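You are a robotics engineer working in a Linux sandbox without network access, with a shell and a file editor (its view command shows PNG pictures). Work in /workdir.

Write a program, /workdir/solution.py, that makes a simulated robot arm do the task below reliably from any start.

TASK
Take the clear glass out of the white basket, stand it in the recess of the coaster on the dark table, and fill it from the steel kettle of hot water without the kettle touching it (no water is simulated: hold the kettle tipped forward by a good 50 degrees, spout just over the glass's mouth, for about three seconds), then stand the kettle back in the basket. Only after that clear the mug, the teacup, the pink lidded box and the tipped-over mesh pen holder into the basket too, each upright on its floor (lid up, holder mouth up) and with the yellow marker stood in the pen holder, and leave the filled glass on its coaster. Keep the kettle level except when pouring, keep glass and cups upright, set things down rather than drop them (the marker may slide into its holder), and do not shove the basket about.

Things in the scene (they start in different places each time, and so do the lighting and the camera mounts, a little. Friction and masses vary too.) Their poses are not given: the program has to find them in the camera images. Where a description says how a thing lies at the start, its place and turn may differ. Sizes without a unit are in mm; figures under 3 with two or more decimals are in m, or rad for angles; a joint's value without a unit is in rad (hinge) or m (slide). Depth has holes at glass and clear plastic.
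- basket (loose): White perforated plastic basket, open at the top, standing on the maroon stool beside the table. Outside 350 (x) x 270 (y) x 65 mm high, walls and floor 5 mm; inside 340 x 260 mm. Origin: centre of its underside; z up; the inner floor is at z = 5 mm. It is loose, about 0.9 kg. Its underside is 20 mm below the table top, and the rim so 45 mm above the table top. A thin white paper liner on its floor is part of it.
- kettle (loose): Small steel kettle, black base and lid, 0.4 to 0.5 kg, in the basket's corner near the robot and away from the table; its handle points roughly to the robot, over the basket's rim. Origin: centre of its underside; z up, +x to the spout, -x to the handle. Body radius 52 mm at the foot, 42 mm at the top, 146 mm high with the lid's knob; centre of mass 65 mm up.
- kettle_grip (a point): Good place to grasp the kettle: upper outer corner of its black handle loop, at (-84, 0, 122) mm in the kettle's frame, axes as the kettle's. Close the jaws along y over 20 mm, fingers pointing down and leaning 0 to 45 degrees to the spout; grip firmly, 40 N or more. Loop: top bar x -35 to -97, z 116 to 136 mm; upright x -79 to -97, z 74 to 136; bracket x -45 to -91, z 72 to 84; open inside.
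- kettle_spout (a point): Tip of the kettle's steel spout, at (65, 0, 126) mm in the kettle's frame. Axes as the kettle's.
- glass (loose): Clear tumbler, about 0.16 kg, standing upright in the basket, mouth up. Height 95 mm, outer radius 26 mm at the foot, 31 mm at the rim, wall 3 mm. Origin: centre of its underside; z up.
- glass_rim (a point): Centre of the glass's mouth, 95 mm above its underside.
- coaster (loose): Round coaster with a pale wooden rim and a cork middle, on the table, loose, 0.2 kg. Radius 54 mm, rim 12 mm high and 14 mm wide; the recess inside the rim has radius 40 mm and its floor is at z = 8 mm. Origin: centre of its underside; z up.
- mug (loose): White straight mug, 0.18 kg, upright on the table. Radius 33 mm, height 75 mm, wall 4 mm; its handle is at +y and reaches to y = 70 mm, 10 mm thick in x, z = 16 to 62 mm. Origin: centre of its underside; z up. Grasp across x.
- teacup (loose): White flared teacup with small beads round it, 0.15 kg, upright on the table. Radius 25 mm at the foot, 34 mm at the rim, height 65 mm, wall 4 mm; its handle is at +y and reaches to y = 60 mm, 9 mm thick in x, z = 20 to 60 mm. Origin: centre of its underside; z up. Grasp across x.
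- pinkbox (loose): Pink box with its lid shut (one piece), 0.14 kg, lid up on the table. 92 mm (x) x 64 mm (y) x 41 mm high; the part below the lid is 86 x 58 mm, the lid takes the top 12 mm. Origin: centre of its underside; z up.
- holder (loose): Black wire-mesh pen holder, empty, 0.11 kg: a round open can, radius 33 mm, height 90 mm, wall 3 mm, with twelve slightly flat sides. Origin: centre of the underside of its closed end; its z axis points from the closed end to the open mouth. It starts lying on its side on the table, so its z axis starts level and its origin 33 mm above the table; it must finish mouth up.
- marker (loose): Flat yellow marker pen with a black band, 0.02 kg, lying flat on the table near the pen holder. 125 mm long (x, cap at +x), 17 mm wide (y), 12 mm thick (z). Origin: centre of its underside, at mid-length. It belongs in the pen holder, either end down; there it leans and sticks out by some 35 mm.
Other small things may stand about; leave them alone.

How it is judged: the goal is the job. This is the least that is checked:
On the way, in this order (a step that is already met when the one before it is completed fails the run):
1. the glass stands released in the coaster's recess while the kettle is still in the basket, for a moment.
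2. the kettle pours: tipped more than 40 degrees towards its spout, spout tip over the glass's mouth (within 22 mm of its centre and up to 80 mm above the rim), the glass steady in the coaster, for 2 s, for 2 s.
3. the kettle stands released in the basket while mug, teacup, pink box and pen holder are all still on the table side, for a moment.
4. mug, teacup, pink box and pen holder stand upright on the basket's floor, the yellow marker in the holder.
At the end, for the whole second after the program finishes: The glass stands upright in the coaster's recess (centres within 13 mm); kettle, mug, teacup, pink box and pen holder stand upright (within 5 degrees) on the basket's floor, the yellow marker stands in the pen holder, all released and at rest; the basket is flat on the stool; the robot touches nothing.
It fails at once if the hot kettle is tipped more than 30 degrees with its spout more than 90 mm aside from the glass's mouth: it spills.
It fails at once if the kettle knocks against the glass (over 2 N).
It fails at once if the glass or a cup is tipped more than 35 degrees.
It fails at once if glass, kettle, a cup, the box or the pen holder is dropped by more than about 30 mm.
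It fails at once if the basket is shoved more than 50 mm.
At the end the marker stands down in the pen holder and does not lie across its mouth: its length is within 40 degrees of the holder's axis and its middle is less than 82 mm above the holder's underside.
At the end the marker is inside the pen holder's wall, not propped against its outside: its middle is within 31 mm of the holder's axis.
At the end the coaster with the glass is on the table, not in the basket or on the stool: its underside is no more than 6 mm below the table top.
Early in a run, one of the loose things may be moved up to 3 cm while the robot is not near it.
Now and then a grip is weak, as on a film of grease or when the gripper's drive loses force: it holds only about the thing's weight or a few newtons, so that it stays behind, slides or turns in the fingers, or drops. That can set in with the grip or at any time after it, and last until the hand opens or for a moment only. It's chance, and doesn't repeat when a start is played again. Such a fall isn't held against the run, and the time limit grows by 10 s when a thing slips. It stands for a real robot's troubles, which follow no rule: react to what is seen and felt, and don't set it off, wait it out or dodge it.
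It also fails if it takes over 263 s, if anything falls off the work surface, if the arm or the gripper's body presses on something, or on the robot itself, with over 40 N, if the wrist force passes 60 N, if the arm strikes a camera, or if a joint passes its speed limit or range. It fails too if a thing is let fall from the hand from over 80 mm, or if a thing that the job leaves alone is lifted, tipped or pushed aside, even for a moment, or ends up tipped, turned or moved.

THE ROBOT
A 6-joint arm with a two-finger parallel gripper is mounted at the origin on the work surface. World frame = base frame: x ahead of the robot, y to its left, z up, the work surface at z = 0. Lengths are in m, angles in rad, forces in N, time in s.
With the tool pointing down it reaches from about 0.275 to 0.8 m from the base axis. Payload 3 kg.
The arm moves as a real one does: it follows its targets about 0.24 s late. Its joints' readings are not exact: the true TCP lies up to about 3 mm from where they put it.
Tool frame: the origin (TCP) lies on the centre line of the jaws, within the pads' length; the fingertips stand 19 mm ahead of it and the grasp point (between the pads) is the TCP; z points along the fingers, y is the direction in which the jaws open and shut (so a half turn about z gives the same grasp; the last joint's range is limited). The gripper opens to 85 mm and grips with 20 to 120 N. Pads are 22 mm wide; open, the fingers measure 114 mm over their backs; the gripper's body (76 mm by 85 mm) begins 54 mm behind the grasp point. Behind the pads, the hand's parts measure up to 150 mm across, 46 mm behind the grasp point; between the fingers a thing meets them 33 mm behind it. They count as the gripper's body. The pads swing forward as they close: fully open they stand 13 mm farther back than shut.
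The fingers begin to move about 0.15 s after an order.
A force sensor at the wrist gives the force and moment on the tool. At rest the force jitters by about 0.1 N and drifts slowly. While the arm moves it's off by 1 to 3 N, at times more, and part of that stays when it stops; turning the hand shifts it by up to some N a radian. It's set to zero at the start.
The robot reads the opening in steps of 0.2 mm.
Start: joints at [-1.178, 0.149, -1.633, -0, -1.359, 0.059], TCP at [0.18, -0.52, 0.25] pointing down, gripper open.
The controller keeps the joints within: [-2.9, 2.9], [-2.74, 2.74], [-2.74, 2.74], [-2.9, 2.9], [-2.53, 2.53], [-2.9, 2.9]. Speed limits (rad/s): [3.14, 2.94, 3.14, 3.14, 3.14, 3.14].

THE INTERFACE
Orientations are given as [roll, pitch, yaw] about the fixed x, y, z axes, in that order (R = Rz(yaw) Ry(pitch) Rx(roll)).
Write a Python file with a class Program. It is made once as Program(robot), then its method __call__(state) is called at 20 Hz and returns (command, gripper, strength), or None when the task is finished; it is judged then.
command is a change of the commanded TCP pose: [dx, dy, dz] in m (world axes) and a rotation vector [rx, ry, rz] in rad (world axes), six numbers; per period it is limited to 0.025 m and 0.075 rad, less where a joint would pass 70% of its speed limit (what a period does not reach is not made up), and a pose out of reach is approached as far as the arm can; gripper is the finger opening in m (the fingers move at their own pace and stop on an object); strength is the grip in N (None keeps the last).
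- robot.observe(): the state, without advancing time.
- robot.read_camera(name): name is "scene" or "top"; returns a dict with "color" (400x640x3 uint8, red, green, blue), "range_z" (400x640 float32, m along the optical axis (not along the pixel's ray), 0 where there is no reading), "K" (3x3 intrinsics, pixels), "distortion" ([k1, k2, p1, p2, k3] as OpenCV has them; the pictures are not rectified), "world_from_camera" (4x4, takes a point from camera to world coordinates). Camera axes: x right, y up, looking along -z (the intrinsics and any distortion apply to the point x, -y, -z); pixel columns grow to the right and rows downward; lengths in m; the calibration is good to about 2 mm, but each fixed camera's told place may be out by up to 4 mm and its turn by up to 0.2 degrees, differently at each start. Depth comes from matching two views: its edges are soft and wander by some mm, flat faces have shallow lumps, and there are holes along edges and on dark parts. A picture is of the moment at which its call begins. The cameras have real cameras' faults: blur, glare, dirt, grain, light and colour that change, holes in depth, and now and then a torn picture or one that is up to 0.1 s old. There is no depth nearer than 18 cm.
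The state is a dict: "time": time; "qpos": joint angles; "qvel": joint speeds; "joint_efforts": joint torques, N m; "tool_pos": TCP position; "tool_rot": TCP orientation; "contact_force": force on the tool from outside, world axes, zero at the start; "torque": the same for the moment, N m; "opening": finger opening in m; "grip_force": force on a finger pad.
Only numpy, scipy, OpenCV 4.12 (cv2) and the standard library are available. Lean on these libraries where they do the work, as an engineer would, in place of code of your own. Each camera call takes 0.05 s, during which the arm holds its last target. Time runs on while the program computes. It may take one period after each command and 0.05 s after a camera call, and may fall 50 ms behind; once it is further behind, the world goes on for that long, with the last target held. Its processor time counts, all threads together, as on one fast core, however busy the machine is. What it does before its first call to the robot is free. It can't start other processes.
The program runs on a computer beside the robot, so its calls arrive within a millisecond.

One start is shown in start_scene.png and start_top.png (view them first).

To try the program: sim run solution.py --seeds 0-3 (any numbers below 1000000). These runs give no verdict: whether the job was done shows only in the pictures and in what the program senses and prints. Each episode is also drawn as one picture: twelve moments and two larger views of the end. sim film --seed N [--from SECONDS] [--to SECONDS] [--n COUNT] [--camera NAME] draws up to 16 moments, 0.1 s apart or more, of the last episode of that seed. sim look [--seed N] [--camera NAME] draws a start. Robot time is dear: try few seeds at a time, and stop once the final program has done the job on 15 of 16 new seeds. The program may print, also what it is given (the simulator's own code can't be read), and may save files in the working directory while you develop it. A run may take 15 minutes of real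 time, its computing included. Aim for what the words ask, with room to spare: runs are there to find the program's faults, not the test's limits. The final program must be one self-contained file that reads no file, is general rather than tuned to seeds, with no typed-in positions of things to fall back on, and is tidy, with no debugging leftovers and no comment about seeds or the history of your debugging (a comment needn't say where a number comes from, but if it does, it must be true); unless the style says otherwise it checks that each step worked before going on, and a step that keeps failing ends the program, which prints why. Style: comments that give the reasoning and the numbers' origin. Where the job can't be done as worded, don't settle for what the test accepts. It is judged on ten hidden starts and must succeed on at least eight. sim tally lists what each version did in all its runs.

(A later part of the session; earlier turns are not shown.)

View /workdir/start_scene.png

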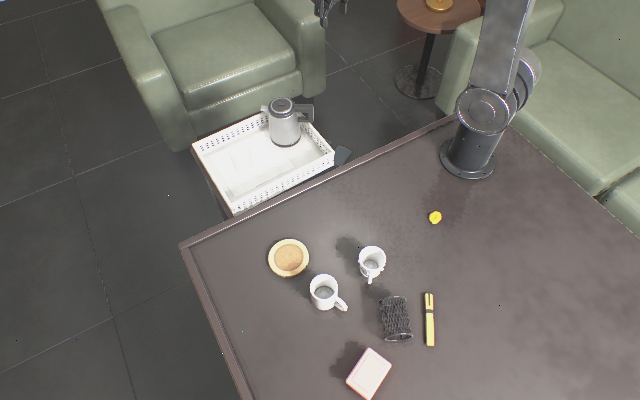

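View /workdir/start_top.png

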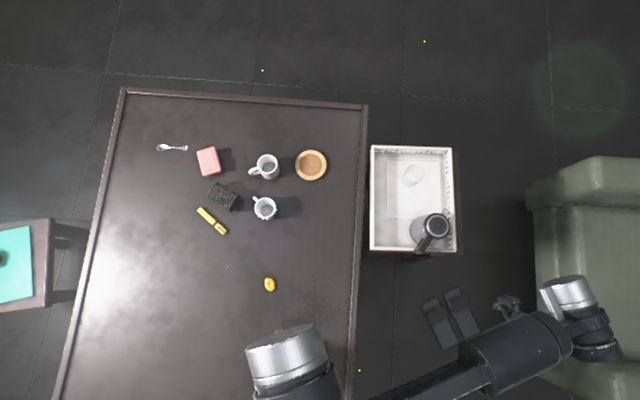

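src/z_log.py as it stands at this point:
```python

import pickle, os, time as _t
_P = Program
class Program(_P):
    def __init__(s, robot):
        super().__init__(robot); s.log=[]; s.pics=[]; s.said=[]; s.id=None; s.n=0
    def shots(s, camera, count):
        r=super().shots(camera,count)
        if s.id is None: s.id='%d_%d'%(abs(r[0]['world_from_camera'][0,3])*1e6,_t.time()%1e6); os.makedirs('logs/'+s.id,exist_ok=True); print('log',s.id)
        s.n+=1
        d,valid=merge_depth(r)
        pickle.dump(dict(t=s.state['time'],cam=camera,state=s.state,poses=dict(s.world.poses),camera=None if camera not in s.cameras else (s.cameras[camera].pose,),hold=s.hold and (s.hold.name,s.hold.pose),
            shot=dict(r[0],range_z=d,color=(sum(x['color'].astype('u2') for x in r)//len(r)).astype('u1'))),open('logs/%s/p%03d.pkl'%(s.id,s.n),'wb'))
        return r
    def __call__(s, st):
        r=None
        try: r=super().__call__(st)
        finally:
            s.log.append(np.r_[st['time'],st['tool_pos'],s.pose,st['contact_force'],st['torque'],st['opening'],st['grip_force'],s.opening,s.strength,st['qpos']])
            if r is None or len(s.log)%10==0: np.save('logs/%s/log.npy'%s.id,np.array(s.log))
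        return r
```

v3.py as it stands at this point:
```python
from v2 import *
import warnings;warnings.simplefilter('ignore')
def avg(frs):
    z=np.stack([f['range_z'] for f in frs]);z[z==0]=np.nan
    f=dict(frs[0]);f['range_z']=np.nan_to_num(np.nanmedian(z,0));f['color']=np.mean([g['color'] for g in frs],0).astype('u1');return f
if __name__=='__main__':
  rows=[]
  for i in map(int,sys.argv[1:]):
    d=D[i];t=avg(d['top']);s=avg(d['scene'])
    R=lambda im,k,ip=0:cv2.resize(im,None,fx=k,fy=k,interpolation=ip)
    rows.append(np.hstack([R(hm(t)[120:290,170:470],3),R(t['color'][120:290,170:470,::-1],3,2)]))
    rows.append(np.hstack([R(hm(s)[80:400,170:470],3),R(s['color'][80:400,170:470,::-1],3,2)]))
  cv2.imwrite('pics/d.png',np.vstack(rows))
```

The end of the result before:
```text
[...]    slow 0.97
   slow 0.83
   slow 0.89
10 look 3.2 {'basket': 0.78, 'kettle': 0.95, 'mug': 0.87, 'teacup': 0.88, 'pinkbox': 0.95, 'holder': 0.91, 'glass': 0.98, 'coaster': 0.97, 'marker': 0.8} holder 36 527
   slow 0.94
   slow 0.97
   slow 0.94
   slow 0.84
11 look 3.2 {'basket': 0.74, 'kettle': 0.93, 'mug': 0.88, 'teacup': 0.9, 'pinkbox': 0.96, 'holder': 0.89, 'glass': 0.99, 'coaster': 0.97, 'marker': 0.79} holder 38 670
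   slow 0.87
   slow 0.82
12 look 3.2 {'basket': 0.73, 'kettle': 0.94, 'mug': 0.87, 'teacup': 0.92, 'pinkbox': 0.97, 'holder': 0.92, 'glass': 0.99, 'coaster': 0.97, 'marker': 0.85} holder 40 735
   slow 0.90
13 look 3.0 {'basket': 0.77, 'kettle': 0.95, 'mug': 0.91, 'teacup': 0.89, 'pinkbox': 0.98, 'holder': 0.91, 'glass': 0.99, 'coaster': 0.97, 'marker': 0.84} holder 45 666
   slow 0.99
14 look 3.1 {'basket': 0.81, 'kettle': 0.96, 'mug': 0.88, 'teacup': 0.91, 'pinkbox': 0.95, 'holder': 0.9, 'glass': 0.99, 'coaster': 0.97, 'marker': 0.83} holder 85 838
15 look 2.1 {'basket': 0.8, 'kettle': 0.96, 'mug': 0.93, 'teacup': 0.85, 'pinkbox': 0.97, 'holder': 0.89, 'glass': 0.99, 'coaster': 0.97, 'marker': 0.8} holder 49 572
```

```bash
cd /workdir; time sim run dev.py --seeds 0-1
```

```text
seed 0: ran (143.52 s, 5.78 s of it while the program computed)
  peaks (forces smoothed over 0.04 s; joint_speed as a share of its limit): {'wrist_N': 26.62, 'joint_speed': 0.48}
  printed:
    log 727533_222046
      2.4 s  DBG plan glass gap 94 grasp [ 0.648 -0.367  0.058 -0.578  0.   ] goal [ 0.541 -0.058  0.081 -0.578  0.   ]
      2.4 s  moving the glass
      4.7 s  DBG moved? glass vis 0.71 q 1.00 shift 3.2
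      7.9 s  DBG grip glass 61.0 f 31.6 [-0.8  1.7 15.5]
     11.1 s  DBG inhand glass vis 0.08 q 0.94 1.00 turn 1.0 slide 3.2
     13.9 s  DBG put glass True dz 0.6 f [-1.9 -2.   7.2]
     17.9 s  DBG plan kettle gap 198 grasp [ 0.412 -0.302  0.107 -1.026  0.349] goal [ 0.413 -0.301  0.107 -1.026  0.349]
     17.9 s  moving the kettle
     19.9 s  DBG moved? kettle vis 0.82 q 0.95 shift 0.1
     23.3 s  DBG grip kettle 18.3 f 106.7 [-4.4  4.4 16.8]
     23.3 s  DBG pour [ 0.431  0.124  0.205 -1.026  0.349] [ 0.497  0.015  0.262 -1.026 -0.628]
     27.6 s  DBG inhand kettle vis 0.82 q 0.96 0.98 turn 1.0 slide 4.4
     27.6 s  DBG moved? glass vis 1.00 q 1.00 shift 0.6
     30.8 s  DBG inhand kettle vis 0.70 q 0.97 0.99 turn 2.3 slide 3.7
     36.7 s  DBG inhand kettle vis 0.81 q 0.97 0.98 turn 0.6 slide 4.1
     40.1 s  DBG inhand kettle vis 0.70 q 0.98 0.99 turn 3.7 slide 2.7
     43.4 s  DBG put kettle True dz 0.9 f [-2.7  1.8  5.7]
     46.7 s  DBG plan teacup gap 34 grasp [ 0.492  0.091  0.043 -0.653  0.   ] goal [ 0.671 -0.377  0.028 -0.391  0.   ]
     46.7 s  moving the teacup
     52.9 s  DBG grip teacup 65.2 f 29.4 [-0.4 -0.4 23.6]
     57.5 s  DBG inhand teacup vis 0.21 q 0.79 0.84 turn 3.6 slide 2.5
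     60.7 s  DBG put teacup True dz 1.8 f [-2.3  0.9  4. ]
     64.4 s  DBG plan mug gap 22 grasp [0.594 0.193 0.053 1.769 0.   ] goal [ 0.639 -0.279  0.038  1.769  0.   ]
     64.4 s  moving the mug
     71.2 s  DBG grip mug 66.6 f 31.9 [-0.6 -1.5 21.7]
     74.9 s  DBG inhand mug vis 0.51 q 0.95 0.97 turn 1.9 slide 3.4
     78.1 s  DBG put mug True dz 1.3 f [-2.9 -2.2  5.1]
     82.8 s  DBG plan pinkbox gap 78 grasp [ 0.647  0.271  0.028 -0.162  0.   ] goal [ 0.567 -0.374  0.013  0.362  0.   ]
     82.8 s  moving the pinkbox
     89.9 s  DBG grip pinkbox 63.5 f 35.2 [-2.7  0.6 12.9]
     94.9 s  DBG inhand pinkbox vis 0.29 q 0.76 0.91 turn 47.5 slide 5.1
     94.9 s  the pinkbox has shifted in the hand by 5 mm and 48 degrees
     98.4 s  DBG put pinkbox True dz 0.9 f [-3.8 -0.2  7.3]
    102.5 s  DBG plan holder gap 388 grasp [ 0.549  0.398  0.037  0.88  -0.663] goal [ 0.512 -0.254  0.061 -0.953  0.908]
    102.5 s  moving the holder
    106.8 s  DBG moved? holder vis 0.53 q 0.96 shift 0.6
    109.9 s  DBG grip holder 65.2 f 45.7 [-0.9 -1.3 13. ]
    115.2 s  DBG inhand holder vis 0.15 q 0.63 0.68 turn 2.8 slide 2.3
    118.7 s  DBG put holder True dz -1.1 f [0.8 1.7 5.7]
    123.1 s  DBG plan marker gap 274 grasp [ 0.373  0.391  0.021  1.041 -0.698] goal [ 0.506 -0.247  0.104 -1.053  0.873]
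    123.1 s  moving the marker
    126.9 s  DBG moved? marker vis 0.56 q 0.81 shift 0.1
    131.1 s  DBG grip marker 16.0 f 43.8 [-0.9  1.4 26.5]
    136.0 s  DBG inhand marker vis 0.07 q 0.44 0.59 turn 3.5 slide 2.3
    138.2 s  DBG put marker False dz 4.0 f [ 0.5 -0.1 -0.9]
    Giving up: cannot find {'holder'}
seed 1: ran (172.34 s, 7.29 s of it while the program computed)
  peaks (forces smoothed over 0.04 s; joint_speed as a share of its limit): {'wrist_N': 32.62, 'joint_speed': 0.49}
  printed:
    log 729461_222046
      3.2 s  DBG plan glass gap 55 grasp [ 0.584 -0.288  0.058 -0.481  0.   ] goal [ 0.491 -0.018  0.081 -0.481  0.   ]
      3.2 s  moving the glass
      5.7 s  DBG moved? glass vis 0.59 q 1.00 shift 0.9
      8.8 s  DBG grip glass 60.0 f 31.5 [ 1.   0.5 18.3]
     12.0 s  DBG inhand glass vis 0.02 q 0.89 0.91 turn 0.1 slide 1.8
     14.0 s  DBG put glass True dz 4.8 f [-0.5 -0.8  9.1]
     18.0 s  DBG plan glass gap 243 grasp [ 0.489 -0.023  0.081  0.016  0.   ] goal [ 0.481 -0.037  0.081  0.016  0.   ]
     18.0 s  moving the glass
     23.8 s  DBG grip glass 59.6 f 32.0 [ 0.7  0.6 10.5]
     25.0 s  DBG inhand glass vis 0.17 q 0.94 1.00 turn 0.2 slide 9.0
     28.1 s  DBG put glass True dz -0.8 f [-0.4  2.7  8.2]
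     31.9 s  DBG plan kettle gap 251 grasp [ 0.377 -0.336  0.107 -0.691  0.349] goal [ 0.377 -0.322  0.107 -0.691  0.349]
     31.9 s  moving the kettle
     33.8 s  DBG moved? kettle vis 0.88 q 0.96 shift 2.1
     37.1 s  DBG grip kettle 18.1 f 106.3 [-0.9  2.2  9.4]
     37.1 s  DBG pour [ 0.319  0.106  0.144 -0.691  0.349] [ 0.417  0.025  0.254 -0.691 -0.628]
     41.6 s  DBG inhand kettle vis 0.82 q 0.82 0.97 turn 9.7 slide 12.3
     41.6 s  the kettle has shifted in the hand by 12 mm and 10 degrees
     41.6 s  DBG moved? glass vis 1.00 q 1.00 shift 0.6
     45.7 s  DBG inhand kettle vis 0.71 q 0.97 0.98 turn 0.6 slide 2.8
     51.6 s  DBG inhand kettle vis 0.88 q 0.97 0.98 turn 0.0 slide 0.8
     56.4 s  DBG inhand kettle vis 0.79 q 0.94 0.97 turn 3.3 slide 4.7
     58.3 s  DBG put kettle True dz 21.3 f [ 2.9 -1.4  8.4]
     61.4 s  DBG plan pinkbox gap 66 grasp [ 0.511  0.149  0.028 -0.707  0.   ] goal [ 0.58  -0.368  0.013 -0.707  0.   ]
     61.4 s  moving the pinkbox
     68.4 s  DBG grip pinkbox 63.7 f 31.6 [ 2.1  1.  20. ]
     72.6 s  DBG inhand pinkbox vis 0.29 q 0.88 0.96 turn 43.2 slide 15.7
     75.3 s  DBG put pinkbox True dz 1.4 f [-0.9  2.1  7.3]
     78.9 s  DBG plan teacup gap 121 grasp [0.671 0.169 0.043 0.866 0.   ] goal [ 0.641 -0.31   0.028  0.605  0.   ]
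     78.9 s  moving the teacup
     85.6 s  DBG grip teacup 65.0 f 32.5 [ 0.8  3.7 15. ]
     89.6 s  DBG inhand teacup vis 0.33 q 0.63 0.81 turn 9.4 slide 14.3
     89.6 s  the teacup has shifted in the hand by 14 mm and 9 degrees
     92.0 s  DBG put teacup True dz 0.9 f [-1.6  2.5  6.6]
     95.8 s  DBG plan mug gap 42 grasp [ 0.57   0.376  0.053 -0.466  0.   ] goal [ 0.576 -0.257  0.038 -0.727  0.   ]
     95.8 s  moving the mug
    103.1 s  DBG grip mug 63.9 f 37.4 [ 0.3  0.9 10.6]
    107.7 s  DBG inhand mug vis 0.33 q 0.85 0.90 turn 0.9 slide 3.1
    111.0 s  DBG put mug True dz -1.7 f [-1.4  2.6  8.8]
    115.0 s  DBG plan holder gap 316 grasp [ 0.466  0.368  0.037  0.718 -0.785] goal [ 0.464 -0.252  0.061 -1.377  0.785]
    115.0 s  moving the holder
    122.2 s  DBG grip holder 65.2 f 44.6 [-0.8  1.1  5. ]
    127.2 s  DBG inhand holder vis 0.02 q -0.68 0.49 turn 15.9 slide 7.9
    130.1 s  DBG put holder True dz -0.2 f [-3.6  0.7 12.9]
    134.3 s  DBG plan marker gap 265 grasp [ 0.32   0.407  0.021  1.421 -0.698] goal [ 0.458 -0.238  0.104 -1.459  0.873]
    134.3 s  moving the marker
    138.7 s  DBG moved? marker vis 0.63 q 0.83 shift 0.0
    142.6 s  DBG grip marker 16.0 f 45.3 [-0.3  1.9 29.5]
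    143.2 s  the marker slipped out of the hand
    150.2 s  DBG plan marker gap 264 grasp [ 0.318  0.408  0.021  1.416 -0.698] goal [ 0.459 -0.237  0.103 -1.464  0.873]
    150.2 s  moving the marker
    154.5 s  DBG moved? marker vis 0.63 q 0.83 shift 0.0
    159.0 s  DBG grip marker 16.0 f 46.0 [ 2.9  3.2 23.6]
    164.8 s  DBG inhand marker vis 0.00 q -0.00 -0.00 turn 45.0 slide 38.4
    167.0 s  DBG put marker False dz 4.0 f [-0.2  1.1  0.9]
    Giving up: cannot find {'holder'}
seed 0 drawn, picture: /workdir/pics/film_20_0.png
seed 1 drawn, picture: /workdir/pics/film_20_1.png
2 run

real	6m30.357s
user	0m0.048s
sys	0m0.019s
```

View /workdir/pics/film_20_0.png

View /workdir/pics/film_20_1.png

```bash
cd /workdir; python3 -c "import matplotlib" ; cat > pl.py <<'E'
import numpy as np,sys,cv2
def plot(id,t0=None,t1=None,W=1800):
    L=np.load('logs/%s/log.npy'%id)
    if t0 is not None:L=L[(L[:,0]>=t0)&(L[:,0]<=t1)]
    t=L[:,0];rows=[]
    yaw=L[:,7];ty=-np.sin(yaw)*L[:,12]+np.cos(yaw)*L[:,13]
    for name,ys,lo,hi in(('z cmd/meas, tilt/5',[L[:,6],L[:,3],L[:,8]/5+.15],0,.3),('F',L[:,9:12].T,-10,30),('Tjaw',[ty],-1,1),('open',[L[:,15]*1e3],0,90),('gripF',[L[:,16]],0,120)):
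        im=np.full((170,W,3),255,'u1')
        for v in np.linspace(lo,hi,5):y=int(169*(hi-v)/(hi-lo));cv2.line(im,(0,y),(W,y),(220,)*3);cv2.putText(im,'%g'%v,(0,y),0,.35,(0,0,0))
        for s in np.arange(np.ceil(t[0]),t[-1],10 if np.ptp(t)>40 else 1):x=int((s-t[0])/np.ptp(t)*W);cv2.line(im,(x,0),(x,170),(220,)*3);cv2.putText(im,'%g'%s,(x,165),0,.35,(0,0,0))
        for y,c in zip(ys,((0,0,255),(0,150,0),(255,0,0))):cv2.polylines(im,[np.c_[(t-t[0])/np.ptp(t)*W,169*(hi-y)/(hi-lo)].astype('i4')],0,c)
        cv2.putText(im,name,(40,12),0,.5,(0,0,0));rows.append(im)
    return np.vstack(rows)
if __name__=='__main__': cv2.imwrite('pics/d.png',plot(sys.argv[1],*map(float,sys.argv[2:])))
E
python3 -c "
from pl import *
cv2.imwrite('pics/d.png',np.vstack([plot('727533_222046'),plot('729461_222046')]))"
```

View /workdir/pics/d.png

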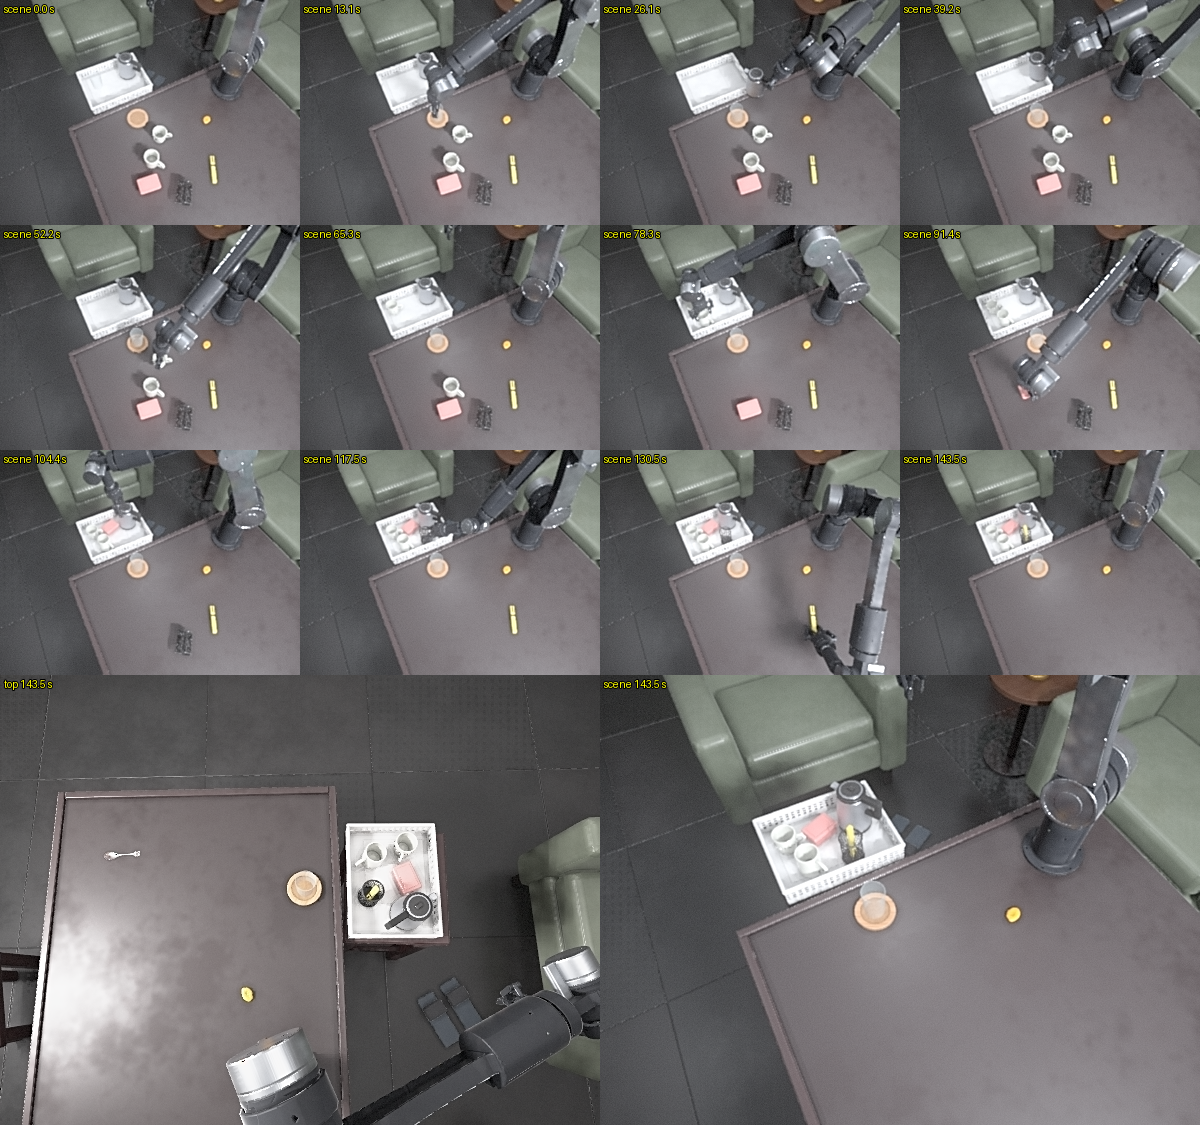

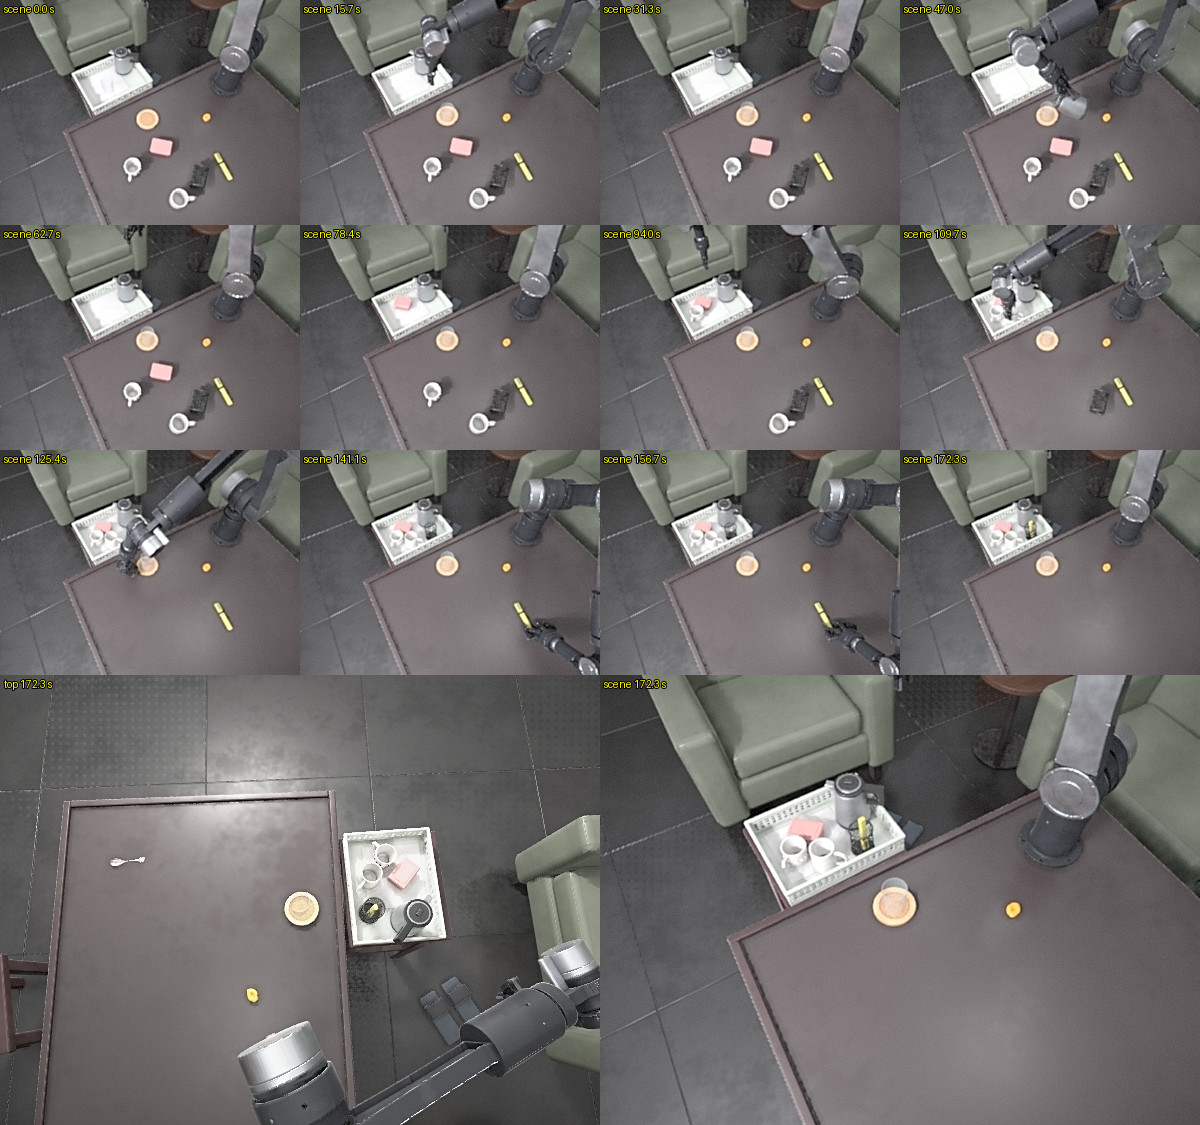

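```text
Traceback (most recent call last):
  File "<string>", line 1, in <module>
    import matplotlib
ModuleNotFoundError: No module named 'matplotlib'
```

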